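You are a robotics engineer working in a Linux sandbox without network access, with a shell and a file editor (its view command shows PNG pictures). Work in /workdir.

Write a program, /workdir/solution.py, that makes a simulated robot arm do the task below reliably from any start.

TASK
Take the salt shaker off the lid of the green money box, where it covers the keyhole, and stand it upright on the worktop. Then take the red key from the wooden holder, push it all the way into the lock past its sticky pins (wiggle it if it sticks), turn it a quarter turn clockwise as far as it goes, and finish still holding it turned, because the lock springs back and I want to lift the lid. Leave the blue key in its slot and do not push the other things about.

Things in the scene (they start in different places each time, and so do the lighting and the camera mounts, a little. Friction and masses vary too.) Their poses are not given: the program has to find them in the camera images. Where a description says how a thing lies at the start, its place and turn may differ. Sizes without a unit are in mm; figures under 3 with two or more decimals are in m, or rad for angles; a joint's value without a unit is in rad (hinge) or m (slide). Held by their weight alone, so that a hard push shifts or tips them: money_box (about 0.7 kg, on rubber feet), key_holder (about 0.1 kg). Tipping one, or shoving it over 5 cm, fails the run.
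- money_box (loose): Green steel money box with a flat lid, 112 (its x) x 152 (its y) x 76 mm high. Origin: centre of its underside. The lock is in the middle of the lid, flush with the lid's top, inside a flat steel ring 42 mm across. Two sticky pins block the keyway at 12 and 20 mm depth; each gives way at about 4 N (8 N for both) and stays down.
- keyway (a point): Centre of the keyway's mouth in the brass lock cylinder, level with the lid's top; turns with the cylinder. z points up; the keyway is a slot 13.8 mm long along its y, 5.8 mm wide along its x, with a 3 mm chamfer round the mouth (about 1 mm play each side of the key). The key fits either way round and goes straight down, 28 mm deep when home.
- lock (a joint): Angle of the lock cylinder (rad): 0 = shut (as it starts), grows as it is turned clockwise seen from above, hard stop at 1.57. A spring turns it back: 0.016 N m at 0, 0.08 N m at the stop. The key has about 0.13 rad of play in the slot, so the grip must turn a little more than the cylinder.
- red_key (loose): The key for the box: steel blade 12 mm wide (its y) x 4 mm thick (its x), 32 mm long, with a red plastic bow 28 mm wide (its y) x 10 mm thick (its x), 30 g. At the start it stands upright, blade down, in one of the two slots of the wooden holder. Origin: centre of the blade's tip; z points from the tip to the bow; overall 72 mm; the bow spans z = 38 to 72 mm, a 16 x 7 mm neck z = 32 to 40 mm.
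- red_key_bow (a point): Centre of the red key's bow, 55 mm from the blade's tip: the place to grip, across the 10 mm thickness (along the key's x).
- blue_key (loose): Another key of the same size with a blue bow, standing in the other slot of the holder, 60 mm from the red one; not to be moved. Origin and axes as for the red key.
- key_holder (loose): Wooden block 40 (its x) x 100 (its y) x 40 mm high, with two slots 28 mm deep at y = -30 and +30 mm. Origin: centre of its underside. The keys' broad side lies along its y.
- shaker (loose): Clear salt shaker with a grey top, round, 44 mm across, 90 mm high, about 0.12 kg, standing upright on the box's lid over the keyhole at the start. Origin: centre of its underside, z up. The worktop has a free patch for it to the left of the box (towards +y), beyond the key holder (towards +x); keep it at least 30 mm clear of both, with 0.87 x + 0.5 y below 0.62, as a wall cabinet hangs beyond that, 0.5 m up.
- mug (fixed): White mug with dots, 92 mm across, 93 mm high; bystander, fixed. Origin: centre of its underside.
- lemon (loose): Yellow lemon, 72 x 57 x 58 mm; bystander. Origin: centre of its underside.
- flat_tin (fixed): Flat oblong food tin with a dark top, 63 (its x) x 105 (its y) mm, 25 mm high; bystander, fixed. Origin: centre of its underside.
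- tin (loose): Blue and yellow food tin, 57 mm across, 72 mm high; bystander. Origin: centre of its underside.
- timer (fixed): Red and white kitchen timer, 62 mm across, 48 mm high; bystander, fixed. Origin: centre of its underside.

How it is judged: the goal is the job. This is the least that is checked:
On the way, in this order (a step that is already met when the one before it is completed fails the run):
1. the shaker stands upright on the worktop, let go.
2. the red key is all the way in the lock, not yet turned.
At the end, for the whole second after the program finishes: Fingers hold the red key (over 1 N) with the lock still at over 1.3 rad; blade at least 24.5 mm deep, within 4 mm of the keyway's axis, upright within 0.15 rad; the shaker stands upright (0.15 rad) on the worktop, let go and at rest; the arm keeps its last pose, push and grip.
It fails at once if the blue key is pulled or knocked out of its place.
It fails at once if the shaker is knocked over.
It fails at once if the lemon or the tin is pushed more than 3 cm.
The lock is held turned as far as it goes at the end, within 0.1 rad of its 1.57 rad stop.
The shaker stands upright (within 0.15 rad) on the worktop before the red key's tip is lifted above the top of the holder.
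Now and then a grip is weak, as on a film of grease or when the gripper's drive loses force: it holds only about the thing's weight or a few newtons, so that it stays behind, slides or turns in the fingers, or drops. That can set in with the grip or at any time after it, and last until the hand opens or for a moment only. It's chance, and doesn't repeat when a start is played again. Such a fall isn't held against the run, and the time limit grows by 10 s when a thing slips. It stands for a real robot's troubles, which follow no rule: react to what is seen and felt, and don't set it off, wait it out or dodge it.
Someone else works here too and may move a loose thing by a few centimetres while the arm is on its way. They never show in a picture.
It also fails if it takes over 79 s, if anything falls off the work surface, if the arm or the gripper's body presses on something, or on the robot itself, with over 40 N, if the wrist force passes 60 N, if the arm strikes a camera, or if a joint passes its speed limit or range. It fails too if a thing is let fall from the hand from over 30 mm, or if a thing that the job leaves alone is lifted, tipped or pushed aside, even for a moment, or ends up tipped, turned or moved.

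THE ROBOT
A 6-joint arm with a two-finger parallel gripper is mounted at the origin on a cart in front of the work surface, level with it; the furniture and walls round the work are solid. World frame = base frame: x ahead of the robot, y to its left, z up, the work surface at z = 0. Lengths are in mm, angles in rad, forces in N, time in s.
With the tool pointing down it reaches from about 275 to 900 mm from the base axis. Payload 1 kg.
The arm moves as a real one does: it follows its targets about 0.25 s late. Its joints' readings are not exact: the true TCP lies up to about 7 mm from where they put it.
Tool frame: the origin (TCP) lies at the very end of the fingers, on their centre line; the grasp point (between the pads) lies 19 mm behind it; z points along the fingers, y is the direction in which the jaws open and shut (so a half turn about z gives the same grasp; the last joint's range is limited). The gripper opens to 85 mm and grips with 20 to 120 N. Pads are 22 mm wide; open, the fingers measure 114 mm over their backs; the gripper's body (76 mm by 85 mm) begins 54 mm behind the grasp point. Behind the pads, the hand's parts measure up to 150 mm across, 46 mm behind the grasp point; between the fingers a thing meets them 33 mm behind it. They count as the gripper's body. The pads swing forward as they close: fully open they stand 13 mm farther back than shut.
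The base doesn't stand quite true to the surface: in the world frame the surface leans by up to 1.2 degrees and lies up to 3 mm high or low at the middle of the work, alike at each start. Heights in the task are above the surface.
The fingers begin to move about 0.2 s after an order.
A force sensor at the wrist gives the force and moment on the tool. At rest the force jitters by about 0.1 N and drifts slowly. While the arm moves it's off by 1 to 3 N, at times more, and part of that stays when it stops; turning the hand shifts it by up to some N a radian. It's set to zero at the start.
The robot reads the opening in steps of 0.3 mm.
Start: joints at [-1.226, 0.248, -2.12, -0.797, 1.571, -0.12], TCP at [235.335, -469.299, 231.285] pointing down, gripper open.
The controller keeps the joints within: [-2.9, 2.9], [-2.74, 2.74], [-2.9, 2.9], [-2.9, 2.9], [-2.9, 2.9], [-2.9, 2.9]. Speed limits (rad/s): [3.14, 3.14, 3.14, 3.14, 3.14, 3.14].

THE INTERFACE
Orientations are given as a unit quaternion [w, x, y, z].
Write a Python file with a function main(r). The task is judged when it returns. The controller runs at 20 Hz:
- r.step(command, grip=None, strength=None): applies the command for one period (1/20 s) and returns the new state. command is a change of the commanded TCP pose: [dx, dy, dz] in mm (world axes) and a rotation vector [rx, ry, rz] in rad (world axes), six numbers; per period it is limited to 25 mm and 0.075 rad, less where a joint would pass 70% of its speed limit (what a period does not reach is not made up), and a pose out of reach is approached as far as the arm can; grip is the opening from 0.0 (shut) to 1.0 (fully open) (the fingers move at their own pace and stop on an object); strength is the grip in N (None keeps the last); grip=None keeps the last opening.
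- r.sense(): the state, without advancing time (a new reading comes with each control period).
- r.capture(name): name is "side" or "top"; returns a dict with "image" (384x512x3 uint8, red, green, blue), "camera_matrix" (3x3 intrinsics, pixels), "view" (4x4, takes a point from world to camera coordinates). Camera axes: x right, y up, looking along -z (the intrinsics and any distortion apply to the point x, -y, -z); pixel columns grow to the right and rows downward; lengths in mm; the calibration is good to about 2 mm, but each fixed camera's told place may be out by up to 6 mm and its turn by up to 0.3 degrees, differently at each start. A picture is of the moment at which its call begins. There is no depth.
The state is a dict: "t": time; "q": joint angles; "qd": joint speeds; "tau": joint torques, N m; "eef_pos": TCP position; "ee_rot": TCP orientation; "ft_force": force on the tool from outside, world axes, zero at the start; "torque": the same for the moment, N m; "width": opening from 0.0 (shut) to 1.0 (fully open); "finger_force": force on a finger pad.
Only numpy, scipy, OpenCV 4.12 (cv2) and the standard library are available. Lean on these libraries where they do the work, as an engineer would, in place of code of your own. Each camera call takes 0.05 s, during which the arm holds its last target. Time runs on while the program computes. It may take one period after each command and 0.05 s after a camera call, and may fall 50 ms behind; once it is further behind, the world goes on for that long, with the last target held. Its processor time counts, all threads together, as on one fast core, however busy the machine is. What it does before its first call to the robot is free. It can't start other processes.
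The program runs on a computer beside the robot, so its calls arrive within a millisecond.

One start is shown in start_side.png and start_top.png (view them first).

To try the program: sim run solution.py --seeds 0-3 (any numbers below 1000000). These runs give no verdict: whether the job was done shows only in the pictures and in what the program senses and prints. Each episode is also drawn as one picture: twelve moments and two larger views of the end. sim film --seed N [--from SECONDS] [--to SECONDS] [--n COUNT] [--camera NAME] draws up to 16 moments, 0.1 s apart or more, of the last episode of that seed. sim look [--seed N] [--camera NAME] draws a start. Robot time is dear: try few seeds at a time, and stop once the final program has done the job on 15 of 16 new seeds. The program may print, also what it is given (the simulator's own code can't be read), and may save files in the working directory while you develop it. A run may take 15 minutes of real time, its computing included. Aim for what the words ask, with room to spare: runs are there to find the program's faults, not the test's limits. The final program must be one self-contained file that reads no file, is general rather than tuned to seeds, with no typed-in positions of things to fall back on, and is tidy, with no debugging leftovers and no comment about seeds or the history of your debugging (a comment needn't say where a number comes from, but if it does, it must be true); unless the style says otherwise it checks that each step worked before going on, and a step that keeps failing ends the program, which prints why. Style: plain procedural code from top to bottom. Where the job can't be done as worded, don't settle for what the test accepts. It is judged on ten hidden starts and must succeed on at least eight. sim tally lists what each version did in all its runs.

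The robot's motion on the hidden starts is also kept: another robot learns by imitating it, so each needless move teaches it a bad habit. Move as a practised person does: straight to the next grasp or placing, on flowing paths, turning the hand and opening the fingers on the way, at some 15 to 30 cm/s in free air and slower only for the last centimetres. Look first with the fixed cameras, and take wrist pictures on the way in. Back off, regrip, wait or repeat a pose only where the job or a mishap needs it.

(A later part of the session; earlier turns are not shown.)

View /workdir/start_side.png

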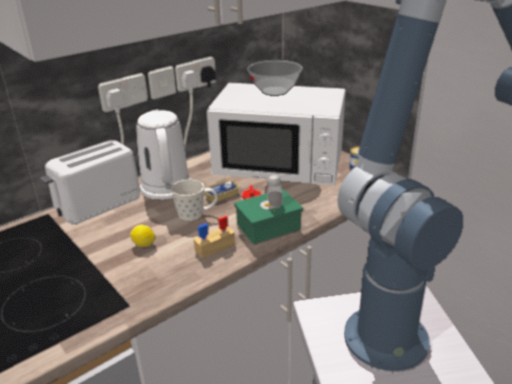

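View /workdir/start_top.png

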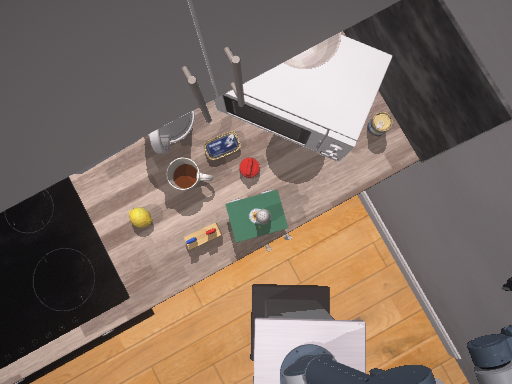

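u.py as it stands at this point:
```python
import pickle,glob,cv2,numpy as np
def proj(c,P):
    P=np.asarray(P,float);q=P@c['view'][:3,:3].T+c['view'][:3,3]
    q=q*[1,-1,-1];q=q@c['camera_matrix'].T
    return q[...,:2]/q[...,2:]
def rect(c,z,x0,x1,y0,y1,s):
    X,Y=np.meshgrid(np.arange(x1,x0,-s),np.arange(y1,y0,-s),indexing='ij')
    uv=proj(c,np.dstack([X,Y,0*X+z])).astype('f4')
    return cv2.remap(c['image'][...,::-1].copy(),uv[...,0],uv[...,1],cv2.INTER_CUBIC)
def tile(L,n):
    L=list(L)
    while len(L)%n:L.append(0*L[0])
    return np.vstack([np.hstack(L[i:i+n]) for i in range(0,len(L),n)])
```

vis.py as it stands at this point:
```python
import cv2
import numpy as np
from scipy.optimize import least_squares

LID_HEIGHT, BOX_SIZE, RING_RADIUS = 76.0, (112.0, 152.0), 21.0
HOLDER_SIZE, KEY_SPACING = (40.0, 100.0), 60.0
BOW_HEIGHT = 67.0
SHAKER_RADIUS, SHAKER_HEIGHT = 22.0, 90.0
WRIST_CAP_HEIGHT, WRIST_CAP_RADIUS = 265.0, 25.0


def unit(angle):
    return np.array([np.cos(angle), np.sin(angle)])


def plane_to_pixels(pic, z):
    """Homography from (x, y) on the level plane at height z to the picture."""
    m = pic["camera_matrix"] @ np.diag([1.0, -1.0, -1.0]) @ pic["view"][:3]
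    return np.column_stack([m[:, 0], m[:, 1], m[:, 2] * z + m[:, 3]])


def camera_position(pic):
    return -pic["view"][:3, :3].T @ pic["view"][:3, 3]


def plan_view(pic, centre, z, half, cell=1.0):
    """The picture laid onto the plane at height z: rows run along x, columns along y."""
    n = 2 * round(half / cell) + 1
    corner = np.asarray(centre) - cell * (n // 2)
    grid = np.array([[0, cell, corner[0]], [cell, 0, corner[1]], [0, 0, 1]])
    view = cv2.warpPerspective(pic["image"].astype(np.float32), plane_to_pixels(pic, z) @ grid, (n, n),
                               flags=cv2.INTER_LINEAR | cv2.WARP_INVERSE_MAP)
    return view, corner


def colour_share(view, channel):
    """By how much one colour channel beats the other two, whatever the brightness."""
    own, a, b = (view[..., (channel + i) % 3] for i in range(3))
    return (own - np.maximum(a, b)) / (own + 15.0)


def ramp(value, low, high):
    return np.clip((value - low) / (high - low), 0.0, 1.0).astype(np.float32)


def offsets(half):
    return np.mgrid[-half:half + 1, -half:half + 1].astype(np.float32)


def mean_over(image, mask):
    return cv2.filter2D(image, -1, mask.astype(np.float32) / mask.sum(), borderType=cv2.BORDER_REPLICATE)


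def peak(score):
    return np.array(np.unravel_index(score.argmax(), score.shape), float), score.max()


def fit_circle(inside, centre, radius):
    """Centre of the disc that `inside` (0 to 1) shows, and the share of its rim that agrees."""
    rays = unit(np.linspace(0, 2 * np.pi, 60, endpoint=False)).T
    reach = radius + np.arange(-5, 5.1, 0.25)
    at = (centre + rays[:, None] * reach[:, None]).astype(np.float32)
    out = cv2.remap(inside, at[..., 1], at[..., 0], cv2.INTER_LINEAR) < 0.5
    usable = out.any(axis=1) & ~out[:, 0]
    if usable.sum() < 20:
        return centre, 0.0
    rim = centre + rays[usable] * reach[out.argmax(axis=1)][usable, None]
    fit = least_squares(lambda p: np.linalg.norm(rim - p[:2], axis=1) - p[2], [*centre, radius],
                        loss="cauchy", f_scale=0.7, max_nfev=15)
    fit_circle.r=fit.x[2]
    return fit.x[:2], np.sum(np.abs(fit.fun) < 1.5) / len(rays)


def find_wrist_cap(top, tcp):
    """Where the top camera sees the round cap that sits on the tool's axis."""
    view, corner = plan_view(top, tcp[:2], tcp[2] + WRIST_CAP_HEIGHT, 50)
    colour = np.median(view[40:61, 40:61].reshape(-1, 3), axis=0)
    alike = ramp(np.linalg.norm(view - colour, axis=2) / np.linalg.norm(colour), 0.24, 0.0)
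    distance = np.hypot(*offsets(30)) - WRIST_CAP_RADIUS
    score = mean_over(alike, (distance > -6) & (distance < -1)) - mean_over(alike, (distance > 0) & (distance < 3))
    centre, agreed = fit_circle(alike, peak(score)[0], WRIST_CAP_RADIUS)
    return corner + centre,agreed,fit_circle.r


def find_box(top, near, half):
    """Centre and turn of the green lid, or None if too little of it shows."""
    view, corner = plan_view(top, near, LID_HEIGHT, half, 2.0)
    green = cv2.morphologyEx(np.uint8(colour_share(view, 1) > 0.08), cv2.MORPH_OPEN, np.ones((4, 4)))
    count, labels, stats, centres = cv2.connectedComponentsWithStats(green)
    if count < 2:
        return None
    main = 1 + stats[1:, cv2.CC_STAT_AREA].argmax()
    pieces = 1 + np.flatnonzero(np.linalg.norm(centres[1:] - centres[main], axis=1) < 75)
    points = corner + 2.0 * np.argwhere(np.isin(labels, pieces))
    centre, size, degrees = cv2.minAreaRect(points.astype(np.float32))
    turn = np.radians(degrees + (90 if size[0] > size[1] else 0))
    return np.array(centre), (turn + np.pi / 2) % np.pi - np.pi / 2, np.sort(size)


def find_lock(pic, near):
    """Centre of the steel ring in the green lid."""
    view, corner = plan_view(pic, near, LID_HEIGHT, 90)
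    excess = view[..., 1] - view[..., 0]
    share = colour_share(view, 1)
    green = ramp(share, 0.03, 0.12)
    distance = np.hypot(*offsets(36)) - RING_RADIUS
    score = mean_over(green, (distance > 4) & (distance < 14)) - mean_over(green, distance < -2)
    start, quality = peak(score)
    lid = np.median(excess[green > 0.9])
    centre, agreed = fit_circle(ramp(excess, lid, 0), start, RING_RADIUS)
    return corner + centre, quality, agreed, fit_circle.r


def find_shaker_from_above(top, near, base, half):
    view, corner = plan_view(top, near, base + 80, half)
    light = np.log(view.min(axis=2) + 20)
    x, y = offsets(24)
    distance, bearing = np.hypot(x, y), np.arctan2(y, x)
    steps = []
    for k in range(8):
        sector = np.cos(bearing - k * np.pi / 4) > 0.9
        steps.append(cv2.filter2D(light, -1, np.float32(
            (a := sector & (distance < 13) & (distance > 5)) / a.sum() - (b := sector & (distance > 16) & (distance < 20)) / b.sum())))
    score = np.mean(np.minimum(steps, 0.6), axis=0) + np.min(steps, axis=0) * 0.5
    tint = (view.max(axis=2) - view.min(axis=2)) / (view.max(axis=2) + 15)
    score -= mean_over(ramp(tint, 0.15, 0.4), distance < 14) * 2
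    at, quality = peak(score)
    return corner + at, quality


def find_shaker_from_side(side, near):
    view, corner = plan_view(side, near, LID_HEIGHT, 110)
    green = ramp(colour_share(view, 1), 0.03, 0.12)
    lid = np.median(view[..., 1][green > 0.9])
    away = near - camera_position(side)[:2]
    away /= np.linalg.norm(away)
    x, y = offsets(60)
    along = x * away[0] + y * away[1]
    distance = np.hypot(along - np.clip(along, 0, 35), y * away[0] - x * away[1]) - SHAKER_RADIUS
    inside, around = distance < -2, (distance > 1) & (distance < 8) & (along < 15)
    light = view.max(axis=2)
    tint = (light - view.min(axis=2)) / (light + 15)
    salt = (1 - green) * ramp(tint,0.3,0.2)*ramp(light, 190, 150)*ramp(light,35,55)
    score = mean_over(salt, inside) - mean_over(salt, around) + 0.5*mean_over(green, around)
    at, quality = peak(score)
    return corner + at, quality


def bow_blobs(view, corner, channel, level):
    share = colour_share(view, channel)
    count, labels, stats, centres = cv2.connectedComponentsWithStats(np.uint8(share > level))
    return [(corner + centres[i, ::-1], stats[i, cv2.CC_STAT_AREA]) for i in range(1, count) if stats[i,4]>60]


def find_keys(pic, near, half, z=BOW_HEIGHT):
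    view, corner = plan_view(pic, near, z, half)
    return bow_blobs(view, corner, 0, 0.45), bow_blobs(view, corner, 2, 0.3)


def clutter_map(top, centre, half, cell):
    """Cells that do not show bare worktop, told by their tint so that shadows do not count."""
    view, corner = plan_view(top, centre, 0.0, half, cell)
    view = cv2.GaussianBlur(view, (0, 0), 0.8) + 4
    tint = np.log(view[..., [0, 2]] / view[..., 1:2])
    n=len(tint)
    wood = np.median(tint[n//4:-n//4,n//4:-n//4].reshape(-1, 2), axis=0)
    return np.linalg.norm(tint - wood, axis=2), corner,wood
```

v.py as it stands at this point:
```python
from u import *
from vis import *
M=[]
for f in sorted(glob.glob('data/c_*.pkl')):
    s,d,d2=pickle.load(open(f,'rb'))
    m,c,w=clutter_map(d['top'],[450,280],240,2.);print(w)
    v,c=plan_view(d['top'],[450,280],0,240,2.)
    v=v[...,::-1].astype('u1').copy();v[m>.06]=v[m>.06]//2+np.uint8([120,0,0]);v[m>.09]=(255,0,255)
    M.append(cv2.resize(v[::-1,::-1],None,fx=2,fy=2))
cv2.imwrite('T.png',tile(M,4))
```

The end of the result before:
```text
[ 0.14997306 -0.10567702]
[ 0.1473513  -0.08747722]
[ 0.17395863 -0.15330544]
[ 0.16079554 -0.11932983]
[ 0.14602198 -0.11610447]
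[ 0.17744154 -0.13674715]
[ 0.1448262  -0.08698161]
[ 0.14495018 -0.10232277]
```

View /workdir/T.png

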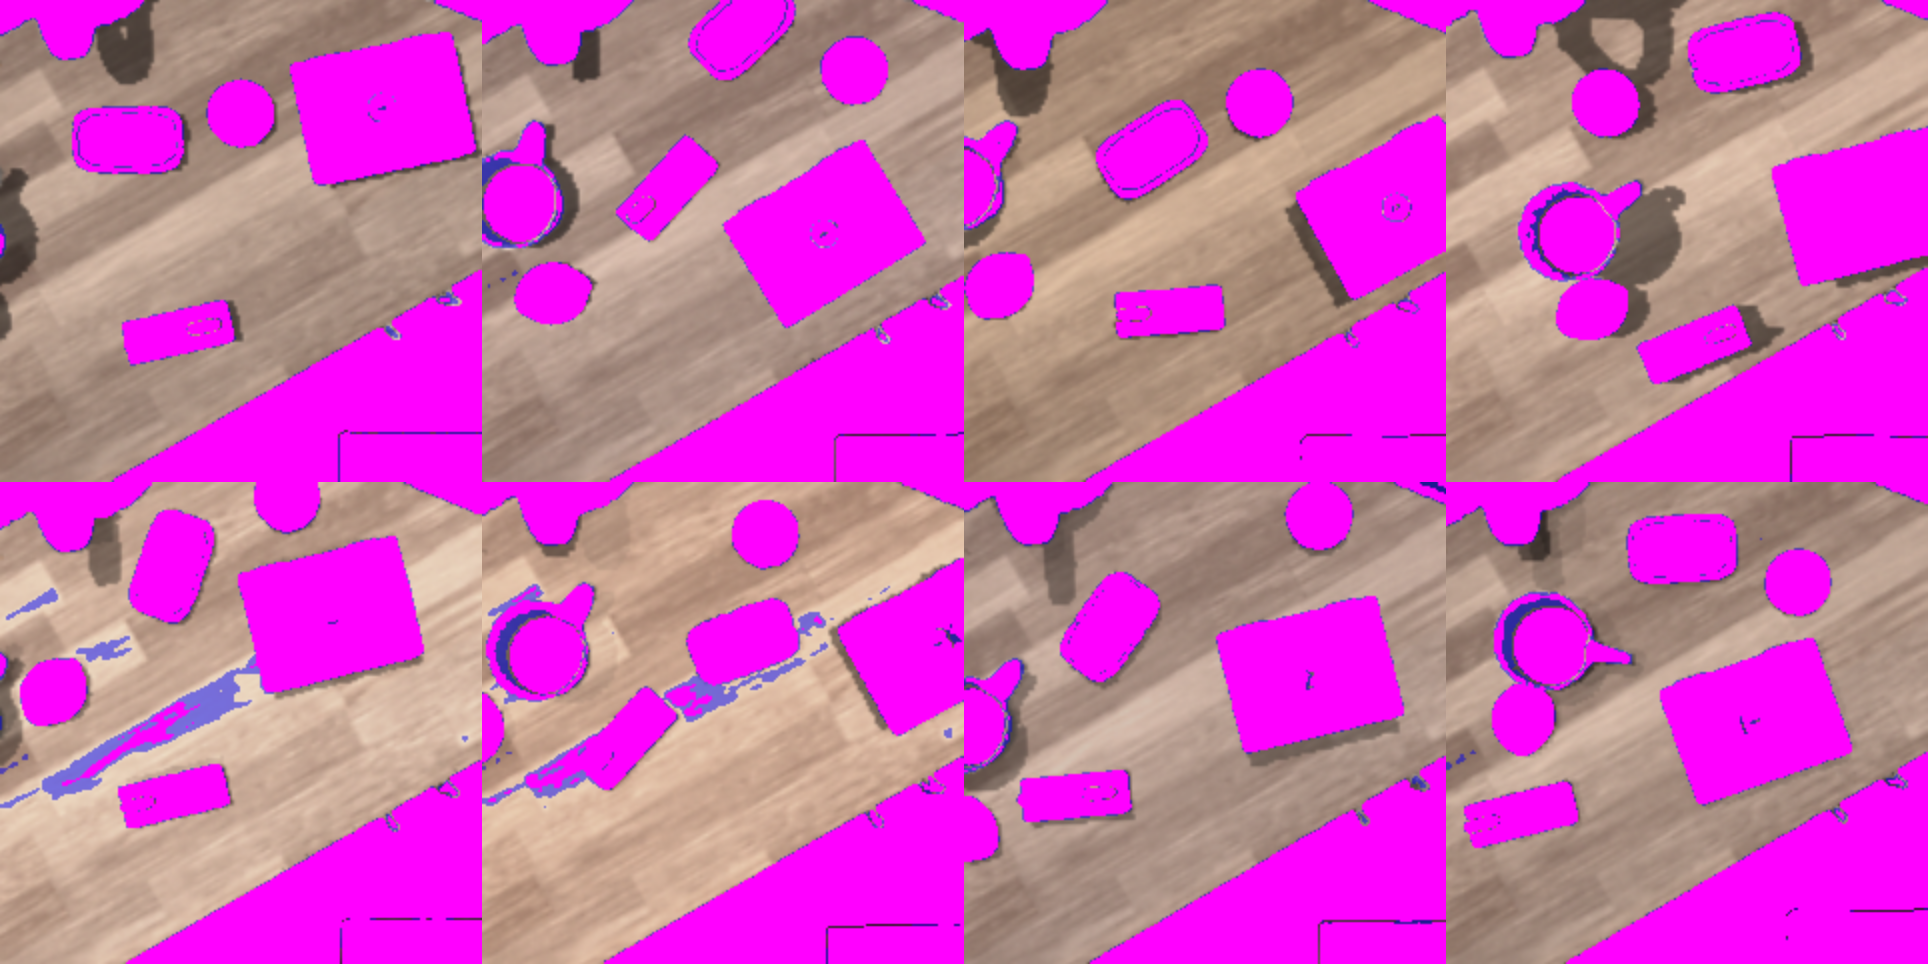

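```bash
cd /workdir; python3 - <<'E'
s=open('vis.py').read()
s=s.replace("""    return np.linalg.norm(tint - wood, axis=2), corner,wood""","""    tint -= wood
    tint[..., 0] *= (view[..., 0] < 235) | (tint[..., 0] > 0)
    return np.linalg.norm(tint, axis=2), corner,wood""")
open('vis.py','w').write(s)
open('ex2.py','w').write(s+'''
import pickle,time
def main(r):
    log=[];pics=[]
    cur=np.array([235.335,-469.299,231.285,-1.106])
    m,c,w=clutter_map(r.capture('top'),[450,200],340,2.)
    D=cv2.distanceTransform(np.uint8(m<.085),cv2.DIST_L2,5)*2
    P=c+2.*np.argwhere(D>58);d=D[D>58];ok=(P@[.87,.5]<590)&(P[:,1]<480)&(P[:,1]>-60);P=P[ok]
    spots=[P[P[:,1].argmin()],P[(P@[.87,.5]-.3*abs(P[:,1]-280)).argmax()],P[(P[:,1]-P[:,0]).argmax()]]
    def go(p,g=None):
        nonlocal cur
        a=cur.copy();p=np.array(p,float);n=int(np.linalg.norm((p-a)[:3])/250*20)+8
        for i in range(1,n+1):
            u=min(1,i/n);u=u*u*(3-2*u);q=a+(p-a)*u;d=q-cur;cur=q
            log.append((cur.copy(),g,r.step([*d[:3],0,0,d[3]],grip=g)))
    go([400,0,231,-1.1],0.)
    last=None
    for p in spots:
        if last is not None and np.linalg.norm(p-last)<60: continue
        last=p
        best=max(np.arange(-1.5,1.6,.3),key=lambda a:min(D[tuple(((p+k*60*unit(a+np.pi/2)-c)/2).astype(int))] for k in(-1,1)))
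        go([*p,max(cur[2],130),cur[3]]);go([*p,16,best]) if abs(best-cur[3])<.3 else (go([*p,130,(best+cur[3])/2]),go([*p,130,best]) if abs(best-cur[3])>.3 else 0,go([*p,16,best]))
        for i in range(8): s=r.step([0]*6)
        f0=s['ft_force'];tr=[]
        while s['ft_force'][2]-f0[2]<4 and cur[2]>-15:
            s=r.step([0,0,-.4,0,0,0]);cur[2]-=.4;tr.append((cur[2],s['eef_pos'][2],s['ft_force'][2]-f0[2]))
        for i in range(8): s=r.step([0]*6);tr.append((cur[2],s['eef_pos'][2],s['ft_force'][2]-f0[2]))
        print(p,s['eef_pos'],s['q'],find_wrist_cap(r.capture('top'),s['eef_pos']));print(np.round(tr[-14:],2).T)
        go([*p,190 if p[1]<250 else 130,best])
''')
E
sim run ex2.py --seeds 0-2
```

```text
seed 0: ran (23.7 s)
  peaks (forces smoothed over 0.04 s; joint_speed as a share of its limit): {'wrist_N': 28.78, 'joint_speed': 0.43}
  printed:
    [548. -58.] [548.12081439 -58.07125601   5.19328568] [-0.21962248  0.87001524 -2.13895532 -1.44226936  1.57003733 -0.32999564] (array([550.41629213, -54.60910149]), np.float64(0.95), np.float64(24.918594164579243))
    [[ 4.800e+00  4.400e+00  4.000e+00  3.600e+00  3.200e+00  2.800e+00
       2.800e+00  2.800e+00  2.800e+00  2.800e+00  2.800e+00  2.800e+00
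       2.800e+00  2.800e+00]
     [ 6.660e+00  6.260e+00  5.860e+00  5.460e+00  5.350e+00  5.290e+00
       5.250e+00  5.240e+00  5.220e+00  5.210e+00  5.200e+00  5.200e+00
       5.200e+00  5.190e+00]
     [-1.300e-01  2.000e-02  2.800e-01  3.400e-01  3.090e+00  7.910e+00
       1.300e+01  1.564e+01  1.857e+01  2.037e+01  2.158e+01  2.241e+01
       2.296e+01  2.328e+01]]
    [488. 298.] [488.10640043 298.07556242   4.39408638] [ 0.43829271  0.88141235 -2.07331668 -1.38770695  1.57009613  0.32807407] (array([488.74661604, 301.77548578]), np.float64(0.9333333333333333), np.float64(24.178996718425864))
    [[ 4.    3.6   3.2   2.8   2.4   2.    2.    2.    2.    2.    2.    2.
       2.    2.  ]
     [ 5.86  5.46  5.06  4.66  4.55  4.5   4.45  4.44  4.42  4.41  4.41  4.4
       4.4   4.39]
     [ 0.36  0.3   0.36  0.37  3.21  7.85 13.08 15.77 18.06 20.27 21.14 22.11
      22.42 22.88]]
    [240. 478.] [239.95600839 478.14210407   1.88008764] [ 0.98800313  0.87421633 -2.18674074 -1.4935598   1.57032573  0.00799746] (array([240.10833632, 480.62698006]), np.float64(0.95), np.float64(24.154225688967955))
    [[ 2.    1.6   1.2   0.8   0.4  -0.   -0.   -0.   -0.   -0.   -0.   -0.
      -0.   -0.  ]
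     [ 3.86  3.47  3.06  2.66  2.27  1.99  1.95  1.93  1.91  1.9   1.89  1.89
       1.88  1.88]
     [ 0.15  0.34 -0.12  0.09  0.1   4.14  7.58 10.21 14.33 15.45 17.12 17.75
      18.5  18.76]]
seed 1: ran (23.95 s)
  peaks (forces smoothed over 0.04 s; joint_speed as a share of its limit): {'wrist_N': 28.42, 'joint_speed': 0.4}
  printed:
    [544. -58.] [544.11027737 -58.04850895   5.14180748] [-0.22121219  0.86867545 -2.15129152 -1.45321771  1.57009327 -0.14332798] (array([539.19347636, -47.77119338]), np.float64(0.9833333333333333), np.float64(24.540123862327814))
    [[ 4.8   4.4   4.    3.6   3.2   2.8   2.8   2.8   2.8   2.8   2.8   2.8
       2.8   2.8 ]
     [ 6.66  6.26  5.86  5.46  5.3   5.24  5.2   5.18  5.17  5.16  5.15  5.15
       5.15  5.14]
     [-0.03 -0.14  0.16  0.13  3.44  7.48 12.27 15.68 18.11 20.26 21.48 22.42
      22.84 23.15]]
    [448. 400.] [448.05367676 400.24573421   4.09135645] [ 0.6244713   0.89950501 -1.98052982 -1.31284066  1.57007072  1.00222907] (array([440.67651934, 408.71924295]), np.float64(0.9666666666666667), np.float64(24.518898912857313))
    [[ 3.6   3.2   2.8   2.4   2.    1.6   1.6   1.6   1.6   1.6   1.6   1.6
       1.6   1.6 ]
     [ 5.46  5.07  4.66  4.27  4.23  4.18  4.15  4.13  4.12  4.1   4.1   4.09
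       4.09  4.09]
     [-0.24 -0.31 -0.23  0.58  3.26  7.74 12.32 15.36 17.28 18.82 20.11 20.71
      21.19 21.66]]
    [234. 478.] [234.02443224 478.18697677   1.81005838] [ 0.99747912  0.8742153  -2.19507845 -1.50266075  1.57019511  1.07537198] (array([225.68983767, 484.49798496]), np.float64(0.9666666666666667), np.float64(24.677723620978156))
    [[ 1.6   1.2   0.8   0.4  -0.   -0.4  -0.4  -0.4  -0.4  -0.4  -0.4  -0.4
      -0.4  -0.4 ]
     [ 3.46  3.07  2.66  2.26  1.95  1.9   1.87  1.85  1.83  1.82  1.82  1.81
       1.81  1.81]
     [-0.17 -0.19 -0.55 -0.49  3.23  6.82 10.35 13.39 16.31 18.56 19.64 20.31
      21.01 21.4 ]]
seed 2: ran (24.55 s)
  peaks (forces smoothed over 0.04 s; joint_speed as a share of its limit): {'wrist_N': 28.91, 'joint_speed': 0.46}
  printed:
    [550. -58.] [550.13517975 -58.08862089   5.21971745] [-0.21883768  0.87073514 -2.13274855 -1.43681821  1.56999577 -0.4799725 ] (array([553.77806278, -53.68229107]), np.float64(0.95), np.float64(24.92575110357967))
    [[ 4.8   4.4   4.    3.6   3.2   2.8   2.8   2.8   2.8   2.8   2.8   2.8
       2.8   2.8 ]
     [ 6.66  6.26  5.86  5.46  5.36  5.31  5.27  5.26  5.24  5.23  5.23  5.23
       5.22  5.22]
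     [-0.05  0.07 -0.17 -0.17  2.96  7.86 12.99 15.74 18.53 20.29 21.4  22.38
      22.83 23.14]]
    [524. 268.] [524.18042727 268.17465041   4.82172865] [ 0.36610991  0.88985142 -2.0197507  -1.342557    1.5701028   1.36356047] (array([525.76749322, 273.1555243 ]), np.float64(0.9), np.float64(24.219243007416004))
    [[ 4.400e+00  4.000e+00  3.600e+00  3.200e+00  2.800e+00  2.400e+00
       2.400e+00  2.400e+00  2.400e+00  2.400e+00  2.400e+00  2.400e+00
       2.400e+00  2.400e+00]
     [ 6.260e+00  5.860e+00  5.460e+00  5.060e+00  4.970e+00  4.910e+00
       4.880e+00  4.860e+00  4.840e+00  4.840e+00  4.830e+00  4.830e+00
       4.820e+00  4.820e+00]
     [ 6.000e-02  2.000e-02 -1.700e-01  2.300e-01  3.200e+00  7.390e+00
       1.107e+01  1.460e+01  1.733e+01  1.890e+01  1.989e+01  2.071e+01
       2.122e+01  2.155e+01]]
    [240. 478.] [240.01773487 478.16373053   1.89443079] [ 0.98786155  0.87423877 -2.18668127 -1.49363256  1.57048266  0.87917801] (array([239.94449868, 481.29814628]), np.float64(0.9166666666666666), np.float64(23.878038791948864))
    [[ 2.    1.6   1.2   0.8   0.4  -0.   -0.   -0.   -0.   -0.   -0.   -0.
      -0.   -0.  ]
     [ 3.86  3.46  3.07  2.66  2.26  2.    1.97  1.95  1.92  1.91  1.9   1.9
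       1.89  1.89]
     [ 0.29  0.53  0.34  0.1   0.19  4.39  7.84 10.57 13.47 15.93 17.   17.68
      18.32 18.67]]
seed 0 drawn, picture: /workdir/pics/film_14_0.png
seed 1 drawn, picture: /workdir/pics/film_14_1.png
seed 2 drawn, picture: /workdir/pics/film_14_2.png
3 run
```

```bash
cd /workdir; cat > v1.py <<'E'
from types import SimpleNamespace

import cv2
import numpy as np
from scipy.optimize import least_squares

PERIOD = 0.05
START_POSE = (235.335, -469.299, 231.285, -1.106)
MAX_OPENING = 85.0
CRUISE, ACCELERATION, MM_PER_RAD = 245.0, 650.0, 190.0
LID_HEIGHT, BOX_SIZE, RING_RADIUS = 76.0, (112.0, 152.0), 21.0
HOLDER_SIZE, KEY_SPACING = (40.0, 100.0), 60.0
BOW_HEIGHT = 67.0
SHAKER_RADIUS, SHAKER_HEIGHT = 22.0, 90.0
WRIST_CAP_HEIGHT, WRIST_CAP_RADIUS = 265.0, 25.0
SHAKER_HOLD, KEY_HOLD, KEY_REST, KEYWAY_DEPTH = 45.0, 41.0, 12.0, 28.0

class Stop(Exception): pass

def worktop(xy):
    return -1.3 + 0.012 * xy[0] + 0.0008 * xy[1]
E
python3 - <<'E'
s=open('vis.py').read()
s=s[s.index('def unit'):s.index('def bow_blobs')]
s=s.replace("near, LID_HEIGHT,","near, worktop(near) + LID_HEIGHT,").replace("base + 80","worktop(near) + base + 80")
open('v1.py','a').write('\n\n'+s)
E
cat >> v1.py <<'E'
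def bows(view, channel, level, areas):
    share = colour_share(view, channel)
    count, labels, stats, _ = cv2.connectedComponentsWithStats(np.uint8(share > level))
    excess = share * (view[..., channel] + 15)
    found = []
    for i in range(1, count):
        if areas[0] < stats[i, cv2.CC_STAT_AREA] < areas[1]:
            cells = np.argwhere(labels == i)
            found.append(np.average(cells, axis=0, weights=ramp(share[tuple(cells.T)], level, level + 0.15) + 1e-6))
    return found


def find_keys(pic, near, half, areas):
    view, corner = plan_view(pic, near, worktop(near) + BOW_HEIGHT, half)
    pairs = [(red, blue) for red in bows(view, 0, 0.42, areas) for blue in bows(view, 2, 0.25, areas)
             if abs(np.linalg.norm(red - blue) - KEY_SPACING) < 6]
    if not pairs:
        return None
    return corner + np.array(min(pairs, key=lambda p: abs(np.linalg.norm(p[0] - p[1]) - KEY_SPACING)))


def key_turn(keys):
    dx, dy = keys[0] - keys[1]
    return np.arctan(-dx / dy)


def rectangle_gap(points, centre, turn, size):
    local = (points - centre) @ np.column_stack([unit(turn), unit(turn + np.pi / 2)])
    return np.linalg.norm(np.maximum(np.abs(local) - np.array(size) / 2, 0), axis=-1)


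def choose_spot(top, scene, wished_yaw):
    cell = 4.0
    holder = scene.keys.mean(axis=0)
    view, corner = plan_view(top, (holder + scene.box) / 2, worktop(holder), 280, cell / 2)
    view = cv2.GaussianBlur(view, (0, 0), 0.8)[::2, ::2] + 4
    tint = np.log(view[..., [0, 2]] / view[..., 1:2])
    tint -= np.median(tint[35:-35, 35:-35].reshape(-1, 2), axis=0)
    tint[..., 0] *= (view[..., 0] < 235) | (tint[..., 0] > 0)
    bare = np.uint8(np.linalg.norm(tint, axis=2) < 0.085)
    room = cell * cv2.distanceTransform(np.pad(bare, 1), cv2.DIST_L2, 5)[1:-1, 1:-1]
    cells = np.argwhere(room > SHAKER_RADIUS + 20)
    spots = corner + cell * cells
    gap = np.minimum(rectangle_gap(spots, scene.box, scene.box_turn, BOX_SIZE),
                     rectangle_gap(spots, holder, key_turn(scene.keys), HOLDER_SIZE)) - SHAKER_RADIUS
    allowed = (gap > 35) & (spots @ [0.87, 0.5] < 608)
    cells, spots, gap = cells[allowed], spots[allowed], gap[allowed]
    best = None
    for yaw in wished_yaw + np.radians([0, -25, 25, -50, 50, -75]):
        reach = np.round(50 / cell * unit(yaw + np.pi / 2)).astype(int)
        ends = [room[tuple(np.clip(cells + k * reach, 0, len(room) - 1).T)] for k in (-1, 1)]
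        fingers = np.minimum(*ends)
        cost = (0.15 * np.linalg.norm(spots - scene.shaker, axis=1) + 0.15 * np.linalg.norm(spots - scene.keys[0], axis=1)
                + 60 * (spots[:, 0] < holder[0]) + 60 * (spots[:, 1] < scene.box[1])
                + 2 * np.maximum(70 - room[tuple(cells.T)], 0) + 3 * np.maximum(25 - fingers, 0) + 10 * abs(yaw - wished_yaw))
        cost[fingers < 12] = np.inf
        if len(cost) and (best is None or cost.min() < best[0]):
            best = cost.min(), spots[cost.argmin()], yaw
    if best is None or not np.isfinite(best[0]):
        raise Stop("no free patch for the shaker")
    return best[1:]


def send(arm, pose, opening=None, strength=None):
    step = np.asarray(pose, float) - arm.pose
    step /= max(1.0, np.linalg.norm(step[:3]) / 24.9, abs(step[3]) / 0.074)
    arm.pose = arm.pose + step
    arm.state = arm.r.step([*step[:3], 0.0, 0.0, step[3]], grip=None if opening is None else opening / MAX_OPENING, strength=strength)


def hold(arm, seconds, **grip):
    for _ in range(round(seconds / PERIOD)):
        send(arm, arm.pose, **grip)


def plan(poses, end_speed, blend):
    scale = np.array([1, 1, 1, MM_PER_RAD])
    poses = np.array(poses) * scale
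    knots = [poses[0]]
    u = np.linspace(0, 1, 25)[:, None]
    for a, b, c in zip(poses, poses[1:], poses[2:]):
        enter, leave = (b + (p - b) * min(0.5 if 0<i<len(poses)-1 else 0.9, blend / max(np.linalg.norm(p - b), 1e-6)) for i,p in ((1,a), (1,c)))
        knots += list((1 - u) ** 2 * enter + 2 * u * (1 - u) * b + u ** 2 * leave)
    knots = np.array(knots + [poses[-1]])
    along = np.r_[0, np.cumsum(np.linalg.norm(np.diff(knots, axis=0), axis=1))]
    s = np.linspace(0, along[-1] + 1e-6, int(along[-1] / 2) + 5)
    path = np.column_stack([np.interp(s, along, k) for k in knots.T])
    bend = np.linalg.norm(np.gradient(np.gradient(path, s, axis=0), s, axis=0), axis=1)
    v2 = np.minimum(CRUISE ** 2, 2 * ACCELERATION / (bend + 1e-9))
    v2[0], v2[-1] = 0, end_speed ** 2
    gain = 2 * ACCELERATION * s
    v2 = np.minimum.accumulate(v2 - gain) + gain
    v = np.sqrt(np.maximum(np.minimum.accumulate((v2 + gain)[::-1])[::-1] - gain, 0))
    return np.r_[0, np.cumsum(2 * np.diff(s) / (v[1:] + v[:-1]))], path / scale


def glide(arm, vias, goal, end_speed=0.0, blend=45.0):
    planned = goal.copy()
    times, path = plan([arm.pose, *vias, goal], end_speed, blend)
    clock, shift, due = 0.0, np.zeros(4), PERIOD
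    while clock < times[-1] or np.abs(goal - planned - shift).max() > 0.2:
        lack = goal - planned - shift
        shift += lack * min(0.4, 7 / (np.linalg.norm(lack * [1, 1, 1, MM_PER_RAD]) + 1e-9))
        clock += due
        send(arm, [np.interp(clock, times, p) for p in path.T] + shift)
        sent = arm.state["t"]
        yield times[-1] - clock
        due = min(arm.r.sense()["t"] - sent + PERIOD, 2 * PERIOD)


def look(arm, name):
    arm.state = arm.r.sense()
    pic = arm.r.capture(name)
    pic["tcp"] = arm.state["eef_pos"]
    return pic

def register(scene, top):
    p, ok, rad = find_wrist_cap(top, top["tcp"])
    print('  cap %.2f'%scene.arm.state['t'],top['tcp'].round(),(p-top['tcp'][:2]).round(2),round(ok,2))
    if ok > 0.7:
        scene.offset = p - top["tcp"][:2]

def at(scene, xy, height, yaw):
    xy = xy - scene.offset
    return np.array([*xy, worktop(xy) + height, yaw])

def raised(pose, height):
    return np.array([pose[0], pose[1], worktop(pose) + height, pose[3]])

def width(arm): return arm.state['width']*MAX_OPENING

def close(arm, strength):
    hold(arm, .25, opening=0, strength=strength)
    for i in range(30):
        before = width(arm)
        hold(arm, PERIOD)
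        if arm.state['finger_force'] > 0.5 * strength and abs(width(arm) - before) < 0.4: break
    print('closed %.2f'%arm.state['t'], width(arm), arm.state['finger_force'],arm.state['ft_force'])

def main(r):
    arm = SimpleNamespace(r=r, pose=np.array(START_POSE), state=r.sense())
    top, side = look(arm, 'top'), look(arm, 'side')
    scene = SimpleNamespace(offset=np.zeros(2),arm=arm)
    scene.box, scene.box_turn, _ = find_box(top, camera_position(top)[:2], 400)
    scene.shaker = find_shaker_from_above(top, scene.box, LID_HEIGHT, 90)[0]
    scene.keys = find_keys(top, scene.box+[-100,150], 250, (120, 450))
    yaw = 0.35
    print(scene.box,scene.box_turn,scene.shaker,scene.keys,key_turn(scene.keys))
    key_yaw = key_turn(scene.keys) + np.pi / 2
    spot, spot_yaw = choose_spot(top, scene, key_yaw - 0.6)
    print('spot',spot,spot_yaw)
    goal = at(scene, scene.shaker, LID_HEIGHT + SHAKER_HOLD, yaw)
    for i, left in enumerate(glide(arm, [raised(goal, 215)], goal)):
        if left < 2 and i % 3 == 0:
            if i%6: look(arm,'side');continue
            top = look(arm, 'top')
            register(scene, top)
            if np.linalg.norm(top['tcp'][:2] - scene.shaker) > 100:
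                p,q = find_shaker_from_above(top, scene.shaker, LID_HEIGHT, 90)
                print('  shaker',p,q)
                scene.shaker=p
            goal[:] = at(scene, scene.shaker, LID_HEIGHT + SHAKER_HOLD, yaw)
    hold(arm,.1);look(arm,'side')
    close(arm, 25)
    look(arm,'top');look(arm,'side')
    goal = at(scene, spot, SHAKER_HOLD + 3, spot_yaw)
    carry = LID_HEIGHT + SHAKER_HOLD + 40
    for i,left in enumerate(glide(arm, [raised(arm.pose, carry), raised(goal, carry)], goal, 10,35)):
        if i%8==4: look(arm,'side')
    f0=0
    for i in range(60):
        send(arm, arm.pose - [0, 0, .5, 0])
        if arm.state['ft_force'][2] > 2: break
    arm_z=arm.state['eef_pos'][2]
    print('down %.2f'%arm.state['t'],arm_z-worktop(arm.pose),arm.state['ft_force'])
    send(arm,[*arm.pose[:2],arm_z,arm.pose[3]],opening=64)
    top=look(arm,'top');look(arm,'side');register(scene,top)
    k=find_keys(top, scene.keys.mean(0), 110, (120, 450));print('keys',k)
    if k is not None: scene.keys=k
    hold(arm,.3)
    placed=arm.state['eef_pos'].copy()
    key_yaw = key_turn(scene.keys) + np.pi / 2
    goal = at(scene, scene.keys[0], KEY_REST + KEY_HOLD, key_yaw)
    for i,left in enumerate(glide(arm, [raised(arm.pose, 125), raised(goal, 125)], goal,0,30)):
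        if arm.state['eef_pos'][2]>95: arm.r.step([0]*6,grip=.42) if width(arm)>60 and not hasattr(arm,'o') else 0; arm.o=1
        if i%6==0: look(arm,'side')
        if i%6==3:
            register(scene, look(arm,'top'))
            goal[:] = at(scene, scene.keys[0], KEY_REST + KEY_HOLD, key_yaw)
    hold(arm,.15);look(arm,'side')
    close(arm, 30)
    top=look(arm,'top');side=look(arm,'side');register(scene,top)
    b=find_box(top,scene.box,150);l=find_lock(top,b[0]);print('box',b,l,find_lock(side,b[0]))
    scene.box,scene.box_turn=l[0],b[1]
    lock_yaw=scene.box_turn+np.pi/2
    goal = at(scene, scene.box, LID_HEIGHT + KEY_HOLD + 4, lock_yaw)
    for i,left in enumerate(glide(arm, [raised(arm.pose, 112+KEY_HOLD), raised(goal, 112+KEY_HOLD)], goal,10,35)):
        if i%6==0: look(arm,'side')
        if i%6==3:
            top=look(arm,'top');register(scene, top)
            b=find_box(top,scene.box,150);print('  box',b)
            goal[:] = at(scene, scene.box, LID_HEIGHT + KEY_HOLD + 4, lock_yaw)
    hold(arm,.3,strength=60)
    look(arm,'side');register(scene,look(arm,'top'))
    f0=arm.state['ft_force'].copy();m0=arm.state['torque'].copy()
    mouth=worktop(goal)+LID_HEIGHT+KEY_HOLD
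    print('insert %.2f'%arm.state['t'],goal,mouth)
    n=0
    for i in range(200):
        f=arm.state['ft_force']-f0;p=arm.state['eef_pos'];depth=mouth-p[2]
        pose=arm.pose.copy()
        pose[:2]+=0.1*(p[:2]-pose[:2])+0.02*np.sign(f[:2])*np.maximum(abs(f[:2])-.5,0)
        v=8 if depth<2 or depth>21 else 20
        lim=7 if depth<5 else 16
        pose[2]-=v*PERIOD*np.clip(1-f[2]/lim,-1,1)
        if f[2]>lim: pose[2]=max(pose[2],p[2]-lim/8)
        send(arm,pose)
        n=n+1 if f[2]>13 and depth>24 else 0
        if n>3: break
    print('home %.2f'%arm.state['t'],depth,p[:2]-goal[:2],f)
    if depth<24: return
    send(arm,[*arm.pose[:2],p[2]-.3,arm.pose[3]])
    look(arm,'side')
    for i in range(120):
        f=arm.state['ft_force']-f0;p=arm.state['eef_pos'];m=arm.state['torque']-m0
        pose=arm.pose.copy();turned=lock_yaw-pose[3]
        pose[:2]+=0.1*(p[:2]-pose[:2])+0.02*np.sign(f[:2])*np.maximum(abs(f[:2])-.5,0)
        pose[3]-=PERIOD*np.clip(min(.2*i,(1.62-turned)*3),.12,1.1)
        send(arm,pose)
        if m[2]>.17 and turned>1.3 or turned>1.95: break
    print('turned %.2f'%arm.state['t'],turned,m)
    hold(arm,.6)
    look(arm,'side');look(arm,'top')
E
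cat > wrap.txt <<'E'


_main = main
def main(r):
    import pickle, time, traceback, zlib
    log, pics = [], []
    class P:
        def step(s, c, grip=None, strength=None):
            st = r.step(c, grip=grip, strength=strength); log.append((np.array(c), grip, strength, st)); return st
        def sense(s): return r.sense()
        def capture(s, n):
            st = r.sense(); c = r.capture(n); pics.append((n, st, c)); return c
    try:
        _main(P())
    except Exception:
        print(traceback.format_exc())
    finally:
        name = 'data/r_%04d' % (zlib.crc32(pics[0][2]['view'].round(3).tobytes()) % 10000)
        print('LOG', name)
        pickle.dump((log, pics), open(name + '.pkl', 'wb'))
E
cat > t.py <<'E'
from u import *
from v1 import *
import time
M=[]
for f in sorted(glob.glob('data/c_*.pkl')):
    s,d,d2=pickle.load(open(f,'rb'));top=d['top']
    scene = SimpleNamespace(offset=np.zeros(2))
    t=time.time()
    scene.box, scene.box_turn, _ = find_box(top, camera_position(top)[:2], 400)
    scene.shaker = find_shaker_from_above(top, scene.box, LID_HEIGHT, 90)[0]
    scene.keys = find_keys(top, scene.box+[-100,150], 250, (120, 450));t1=time.time()
    spot,yaw=choose_spot(top,scene,key_turn(scene.keys)+np.pi/2-.6);print(spot,yaw,np.linalg.norm(scene.keys[0]-scene.keys[1]),t1-t,time.time()-t1)
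    v,c=plan_view(top,[450,280],4,240);v=v[...,::-1].astype('u1').copy()
    q=lambda p:tuple((p-c)[::-1].astype(int))
    cv2.circle(v,q(spot),22,(0,0,255));cv2.line(v,q(spot+60*unit(yaw+np.pi/2)),q(spot-60*unit(yaw+np.pi/2)),(255,0,0));M.append(v[::-1,::-1])
cv2.imwrite('T.png',tile(M,4))
E
python3 t.py
```

View /workdir/T.png

```text
[458.25277717 264.9780518 ] 1.1910093820710506 60.11733162271196 0.027161359786987305 0.0030188560485839844
[569.52767588 224.10370368] 1.3673133929653063 60.217720136562505 0.02454972267150879 0.003337860107421875
[474.12653881 252.22038328] 1.0476695869793704 59.762981946498385 0.023877859115600586 0.002402782440185547
[449.27676095 252.30795655] 1.365432425049355 60.02307370605459 0.025919437408447266 0.0029633045196533203
[411.88800798 226.76160188] 1.209802812318145 59.896960441731274 0.024650096893310547 0.0028023719787597656
[441.38636279 198.63059088] 1.7965992452472852 60.320392336194885 0.025884151458740234 0.0026819705963134766
[455.12528276 318.50595171] 1.5048429239768395 60.29813829493581 0.025371313095092773 0.0025022029876708984
[364.58769536 330.11931209] 1.2190743700651967 60.10680842818806 0.025395870208740234 0.0023245811462402344
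```

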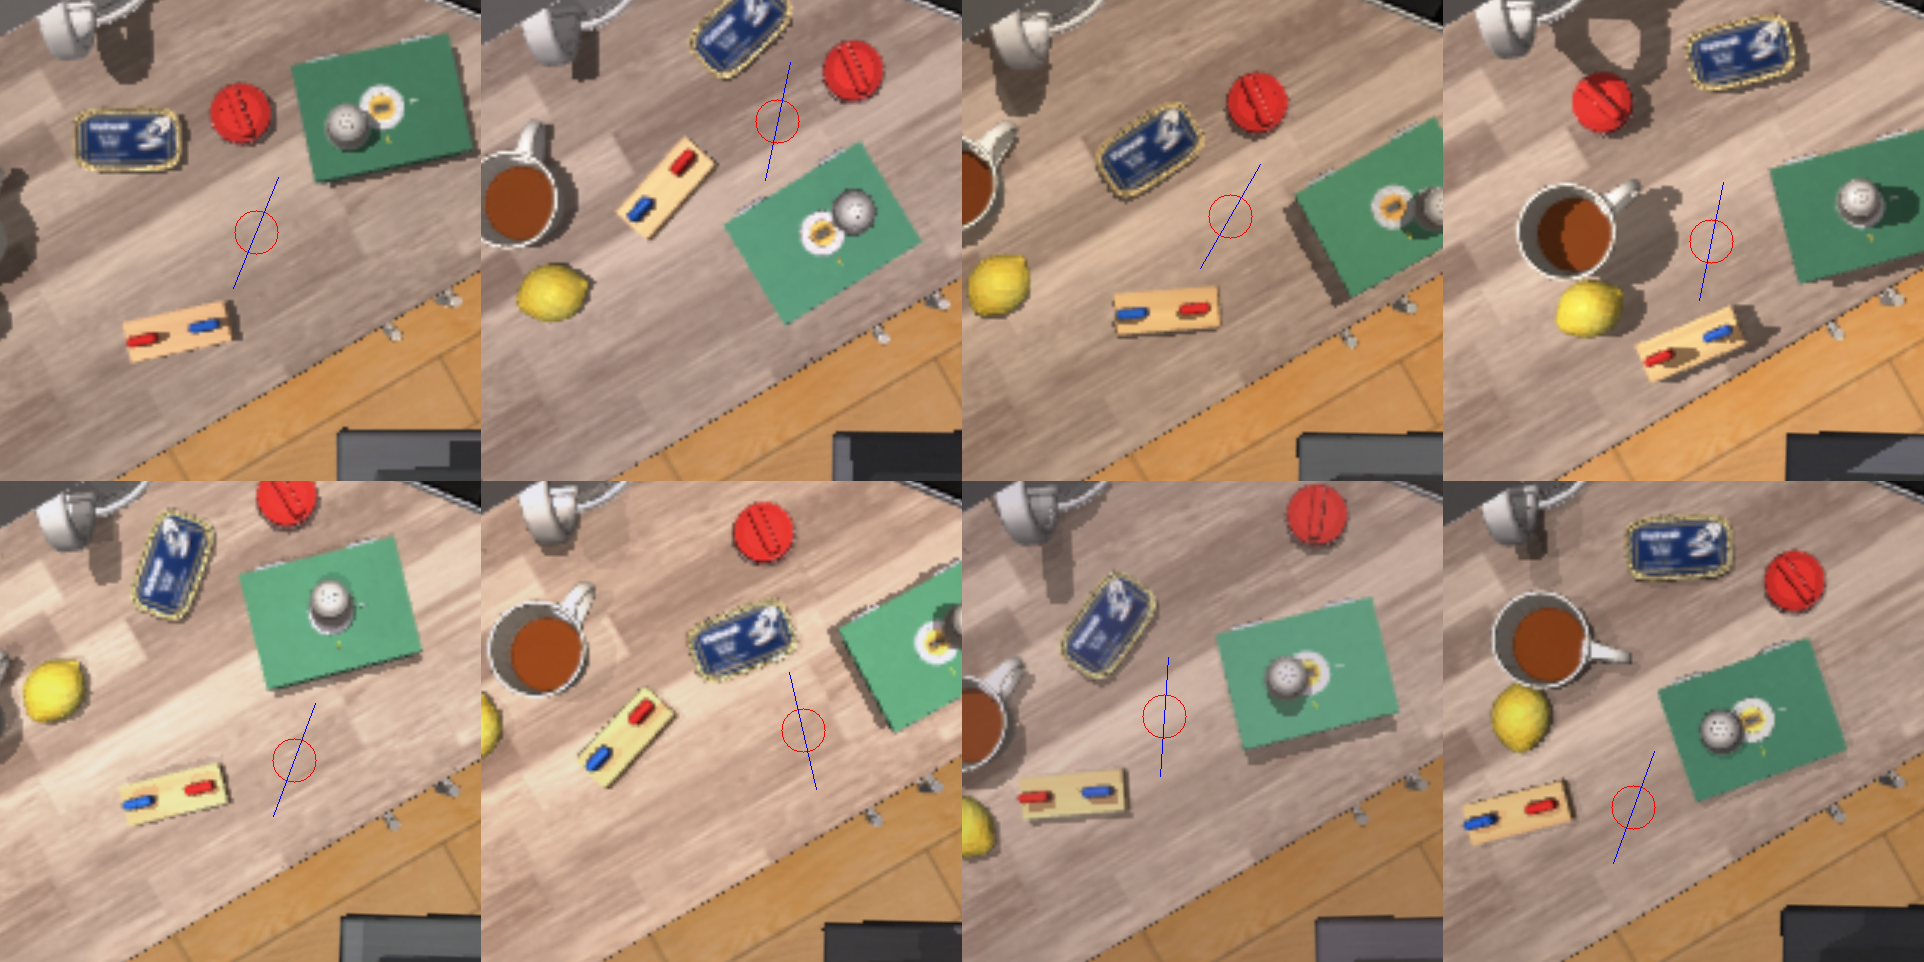

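```bash
cd /workdir; python3 - <<'E'
s=open('v1.py').read()
s=s.replace("""        if arm.state['eef_pos'][2]>95: arm.r.step([0]*6,grip=.42) if width(arm)>60 and not hasattr(arm,'o') else 0; arm.o=1""","""        if arm.state['eef_pos'][2]>95: arm.opening=36""")
s=s.replace("""    arm.state = arm.r.step([*step[:3], 0.0, 0.0, step[3]], grip=None if opening is None else opening / MAX_OPENING, strength=strength)""","""    if opening is not None: arm.opening=opening
    arm.state = arm.r.step([*step[:3], 0.0, 0.0, step[3]], grip=arm.opening / MAX_OPENING, strength=strength)""")
s=s.replace("state=r.sense())","state=r.sense(), opening=85)")
open('v1.py','w').write(s)
E
cat v1.py wrap.txt > dev.py; sim run dev.py --seeds 0-2
```

```text
seed 0: ran (23.45 s)
  peaks (forces smoothed over 0.04 s; joint_speed as a share of its limit): {'wrist_N': 19.31, 'joint_speed': 0.35}
  printed:
    [573.41644287 142.72479248] 0.2053954002554934 [548.41644287 177.72479248] [[352.53891996 368.58434494]
     [365.6986984  309.92604314]] 0.22069224294781237
    spot [462.26762603 260.98999326] 1.1914885697427091
      cap 2.30 [ 410. -105.  226.] [3.04 2.82] 0.88
      shaker [548.41644287 177.72479248] 0.6945337
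      cap 2.70 [448. -26. 225.] [2.39 3.08] 0.95
      shaker [548.41644287 177.72479248] 0.6617706
      cap 3.10 [487.  55. 224.] [2.34 2.99] 0.98
      shaker [548.41644287 178.72479248] 0.6670378
      cap 3.50 [528. 137. 221.] [1.26 3.41] 0.95
      cap 3.90 [546. 174. 161.] [2.69 3.75] 0.97
    closed 5.00 35.47704918032787 24.89835941058118 [-1.37765308 -0.35162351  1.54408037]
    down 7.50 45.81146919736266 [-1.55746774 -1.79266812  2.37305219]
      cap 7.60 [461. 258.  50.] [0.74 2.95] 0.87
    keys [[352.51830809 368.76329418]
     [365.68138282 310.0354482 ]]
      cap 8.20 [459. 257.  52.] [2.34 4.01] 0.88
      cap 8.60 [457. 258. 102.] [2.17 3.93] 0.87
      cap 9.00 [419. 296. 128.] [1.93 4.15] 1.0
      cap 9.40 [367. 349. 127.] [1.07 3.84] 0.93
    closed 10.40 9.336065573770492 34.36387538909912 [-1.01609648 -1.8613297   1.16358679]
      cap 10.45 [352. 365.  57.] [1.2  4.21] 1.0
    box (array([573.16748047, 142.79116821]), np.float64(0.20304521052776892), array([115.46068573, 153.14099121])) (array([572.22734484, 141.57295569]), np.float32(0.9961837), np.float64(1.0), np.float64(21.456064307578913)) (array([483.16748047,  57.79116821]), np.float32(0.32309228), 0.0, np.float64(21.456064307578913))
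      cap 10.75 [351. 365.  57.] [1.48 4.41] 0.98
      box (array([573.16912842, 142.85247803]), np.float64(0.2053954002554934), array([115.11178589, 153.04727173]))
      cap 11.15 [349. 363. 108.] [2.99 5.55] 0.98
      box (array([573.20355225, 142.93634033]), np.float64(0.20749621823664555), array([115.1598587 , 152.85977173]))
      cap 11.55 [385. 325. 153.] [2.8  4.55] 1.0
      box (array([573.08099365, 142.87580872]), np.float64(0.2053953836107365), array([115.27495575, 152.96569824]))
      cap 11.95 [452. 258. 158.] [2.62 4.09] 0.93
      box (array([573.20355225, 142.93634033]), np.float64(0.20749621823664555), array([115.1598587 , 152.85977173]))
      cap 12.35 [520. 189. 158.] [2.89 3.68] 0.93
      box (array([576.44763184, 127.77719879]), np.float64(0.20749621823664555), array([115.05685425, 121.85519409]))
      cap 13.05 [569. 139. 128.] [3.49 3.71] 0.98
    insert 13.05 [569.34134339 137.89287185 126.64241042   1.77384154] 122.64241041813031
    home 17.05 27.15542799443392 [ 3.82296381 -0.29740543] [-4.74758451 -2.22582359 15.8989247 ]
    turned 21.45 1.8525918402907582 [-0.65870019  0.8781116   0.18751932]
    LOG data/r_5458
seed 1: ran (22.5 s)
  peaks (forces smoothed over 0.04 s; joint_speed as a share of its limit): {'wrist_N': 20.1, 'joint_speed': 0.35}
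  printed:
    [480.39529419  96.17750549] 0.5095922127401633 [474.39529419  54.17750549] [[382.2142086  282.40113505]
     [377.59590327 342.03450718]] 0.07729070384933653
    spot [474.15017506 252.1976633 ] 1.0480870306442331
      cap 1.70 [ 343. -235.  227.] [-2.22  9.32] 1.0
      shaker [474.39529419  54.17750549] 0.73420393
      cap 2.10 [ 379. -160.  226.] [-2.9   9.24] 0.98
      shaker [474.39529419  54.17750549] 0.73839414
      cap 2.50 [416. -84. 223.] [-3.26  8.87] 0.98
      shaker [474.39529419  54.17750549] 0.74106
      cap 2.90 [454.  -4. 221.] [-4.36  8.67] 0.95
      cap 3.30 [479.  42. 172.] [-5.57  8.38] 0.98
    closed 4.40 35.21030444964872 24.814349037478678 [0.42202414 1.1016584  0.59107461]
    down 7.15 44.805575720126754 [-2.16723154  1.43497698  5.69390516]
      cap 7.25 [481. 245.  49.] [-6.54  7.72] 0.9
    keys [[382.4581206  282.41946396]
     [377.54086518 342.0336502 ]]
      cap 7.85 [479. 244.  51.] [-4.78  8.85] 0.93
      cap 8.25 [478. 244. 102.] [-5.81  8.64] 0.98
      cap 8.65 [437. 256. 128.] [-4.29  8.78] 0.95
      cap 9.05 [394. 273. 109.] [-6.71  7.03] 0.97
    closed 10.05 9.336065573770492 34.25353467464447 [-0.63403059  1.15424851  1.06348855]
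      cap 10.10 [389. 275.  57.] [-5.78  8.17] 0.9
    box (array([480.28207397,  96.56523895]), np.float64(0.502843562800821), array([113.20710754, 153.0749054 ])) (array([478.31923651,  93.9608683 ]), np.float32(0.9964043), np.float64(1.0), np.float64(21.16422932051894)) (array([474.89656762,  83.72318362]), np.float32(0.65049523), np.float64(0.6), np.float64(21.576510465229788))
      cap 10.40 [389. 275.  57.] [-5.47  8.28] 0.9
      box (array([480.39248657,  96.61940002]), np.float64(0.5095922127401633), array([113.32861328, 152.76512146]))
      cap 10.80 [389. 275. 110.] [-5.02  8.29] 0.92
      box (array([480.39248657,  96.61940002]), np.float64(0.5095922127401633), array([113.32861328, 152.76512146]))
      cap 11.20 [412. 231. 155.] [-5.7   7.45] 0.93
      box (array([480.39248657,  96.61940002]), np.float64(0.5095922127401633), array([113.32861328, 152.76512146]))
      cap 11.60 [452. 152. 159.] [-6.11  7.99] 0.93
      box (array([487.3475647 ,  83.30991364]), np.float64(0.5070982289583315), array([112.66916656, 122.96478271]))
      cap 12.00 [481.  94. 143.] [-4.6   8.52] 1.0
      box (array([480.46850586,  96.48639679]), np.float64(0.5087298146001684), array([113.23497772, 152.53636169]))
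      cap 12.65 [483.  86. 126.] [-4.52  8.52] 0.98
    insert 12.65 [482.91750818  85.43986288 125.56336199   2.07363989] 121.56336198841595
    home 16.15 27.583589778372414 [1.97418678 0.19655837] [-7.70215051 -1.13473412 17.4107404 ]
    turned 20.50 1.8465918402907584 [-0.235846   -0.07625664  0.18623017]
    LOG data/r_8053
seed 2: ran (23.7 s)
  peaks (forces smoothed over 0.04 s; joint_speed as a share of its limit): {'wrist_N': 19.83, 'joint_speed': 0.35}
  printed:
    [480.38592529 106.45631409] 0.25367408331331776 [480.38592529 111.45631409] [[334.61611724 297.88967271]
     [357.70313343 242.43710374]] 0.39451110939810297
    spot [449.27277532 252.30985116] 1.3653074361929995
      cap 1.65 [ 334. -236.  227.] [3.91 1.63] 0.95
      shaker [480.38592529 111.45631409] 0.8418558
      cap 2.05 [ 366. -157.  226.] [3.66 1.86] 0.98
      shaker [481.38592529 111.45631409] 0.8450484
      cap 2.45 [398. -75. 224.] [3.2  2.29] 0.98
      shaker [481.38592529 112.45631409] 0.84658396
      cap 2.85 [433.   7. 223.] [3.11 2.63] 0.97
      shaker [481.38592529 111.45631409] 0.84582525
      cap 3.25 [467.  85. 214.] [2.28 3.19] 0.88
      cap 3.65 [479. 108. 148.] [3.13 4.17] 0.93
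    closed 4.75 34.94355971896955 24.924540621930475 [-0.30386187  0.00927881  2.67184008]
    down 7.50 44.92997652171089 [-1.77154572 -0.18175263  3.81992333]
      cap 7.60 [447. 249.  49.] [1.06 4.02] 0.9
    keys None
      cap 8.20 [446. 248.  50.] [2.62 4.79] 0.92
      cap 8.60 [444. 248. 101.] [2.01 4.62] 0.92
      cap 9.00 [398. 266. 127.] [3.41 4.53] 0.97
      cap 9.40 [343. 291. 118.] [0.09 3.29] 0.98
      cap 9.80 [334. 294.  65.] [1.8  4.72] 1.0
    closed 10.80 9.336065573770492 34.20511186122894 [-0.82658174 -0.1335701  -0.13184399]
      cap 10.85 [333. 293.  56.] [1.75 4.59] 0.95
    box (array([480.2442627 , 106.56275177]), np.float64(0.2516899783669382), array([113.34134674, 153.35392761])) (array([478.57510626, 104.83143091]), np.float32(0.99440217), np.float64(1.0), np.float64(21.378619998822245)) (array([426.2442627 , 157.56275177]), np.float32(0.56288856), 0.0, np.float64(21.378619998822245))
      cap 11.15 [333. 293.  57.] [1.89 4.68] 0.97
      box (array([480.52728271, 106.51462555]), np.float64(0.2551823978861978), array([113.50576019, 153.72494507]))
      cap 11.55 [331. 292. 108.] [2.82 5.3 ] 1.0
      box (array([480.31021118, 106.30617523]), np.float64(0.2516899783669382), array([113.78411102, 153.74133301]))
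      cap 11.95 [363. 249. 153.] [2.07 4.78] 0.97
      box (array([480.31021118, 106.30617523]), np.float64(0.2516899783669382), array([113.78411102, 153.74133301]))
      cap 12.35 [420. 174. 157.] [1.82 5.65] 0.83
      box (array([480.71673584, 106.9553299 ]), np.float64(0.2551824311757114), array([112.91674805, 154.48217773]))
      cap 12.75 [468. 110. 147.] [3.64 4.46] 0.88
      box (array([480.41433716, 106.79007721]), np.float64(0.2516899783669382), array([113.34136963, 152.85586548]))
      cap 13.45 [476. 101. 126.] [3.2 4.3] 0.9
    insert 13.45 [474.93410807 100.36683899 125.47950277   1.82248631] 121.47950276799395
    home 17.30 27.741708381962482 [2.99266192 0.15875847] [-6.54508995 -0.59688295 17.82278546]
    turned 21.70 1.8525918402907584 [-0.22246602  0.6703741   0.17338277]
    LOG data/r_3230
seed 0 drawn, picture: /workdir/pics/film_17_0.png
seed 1 drawn, picture: /workdir/pics/film_17_1.png
seed 2 drawn, picture: /workdir/pics/film_17_2.png
3 run
```

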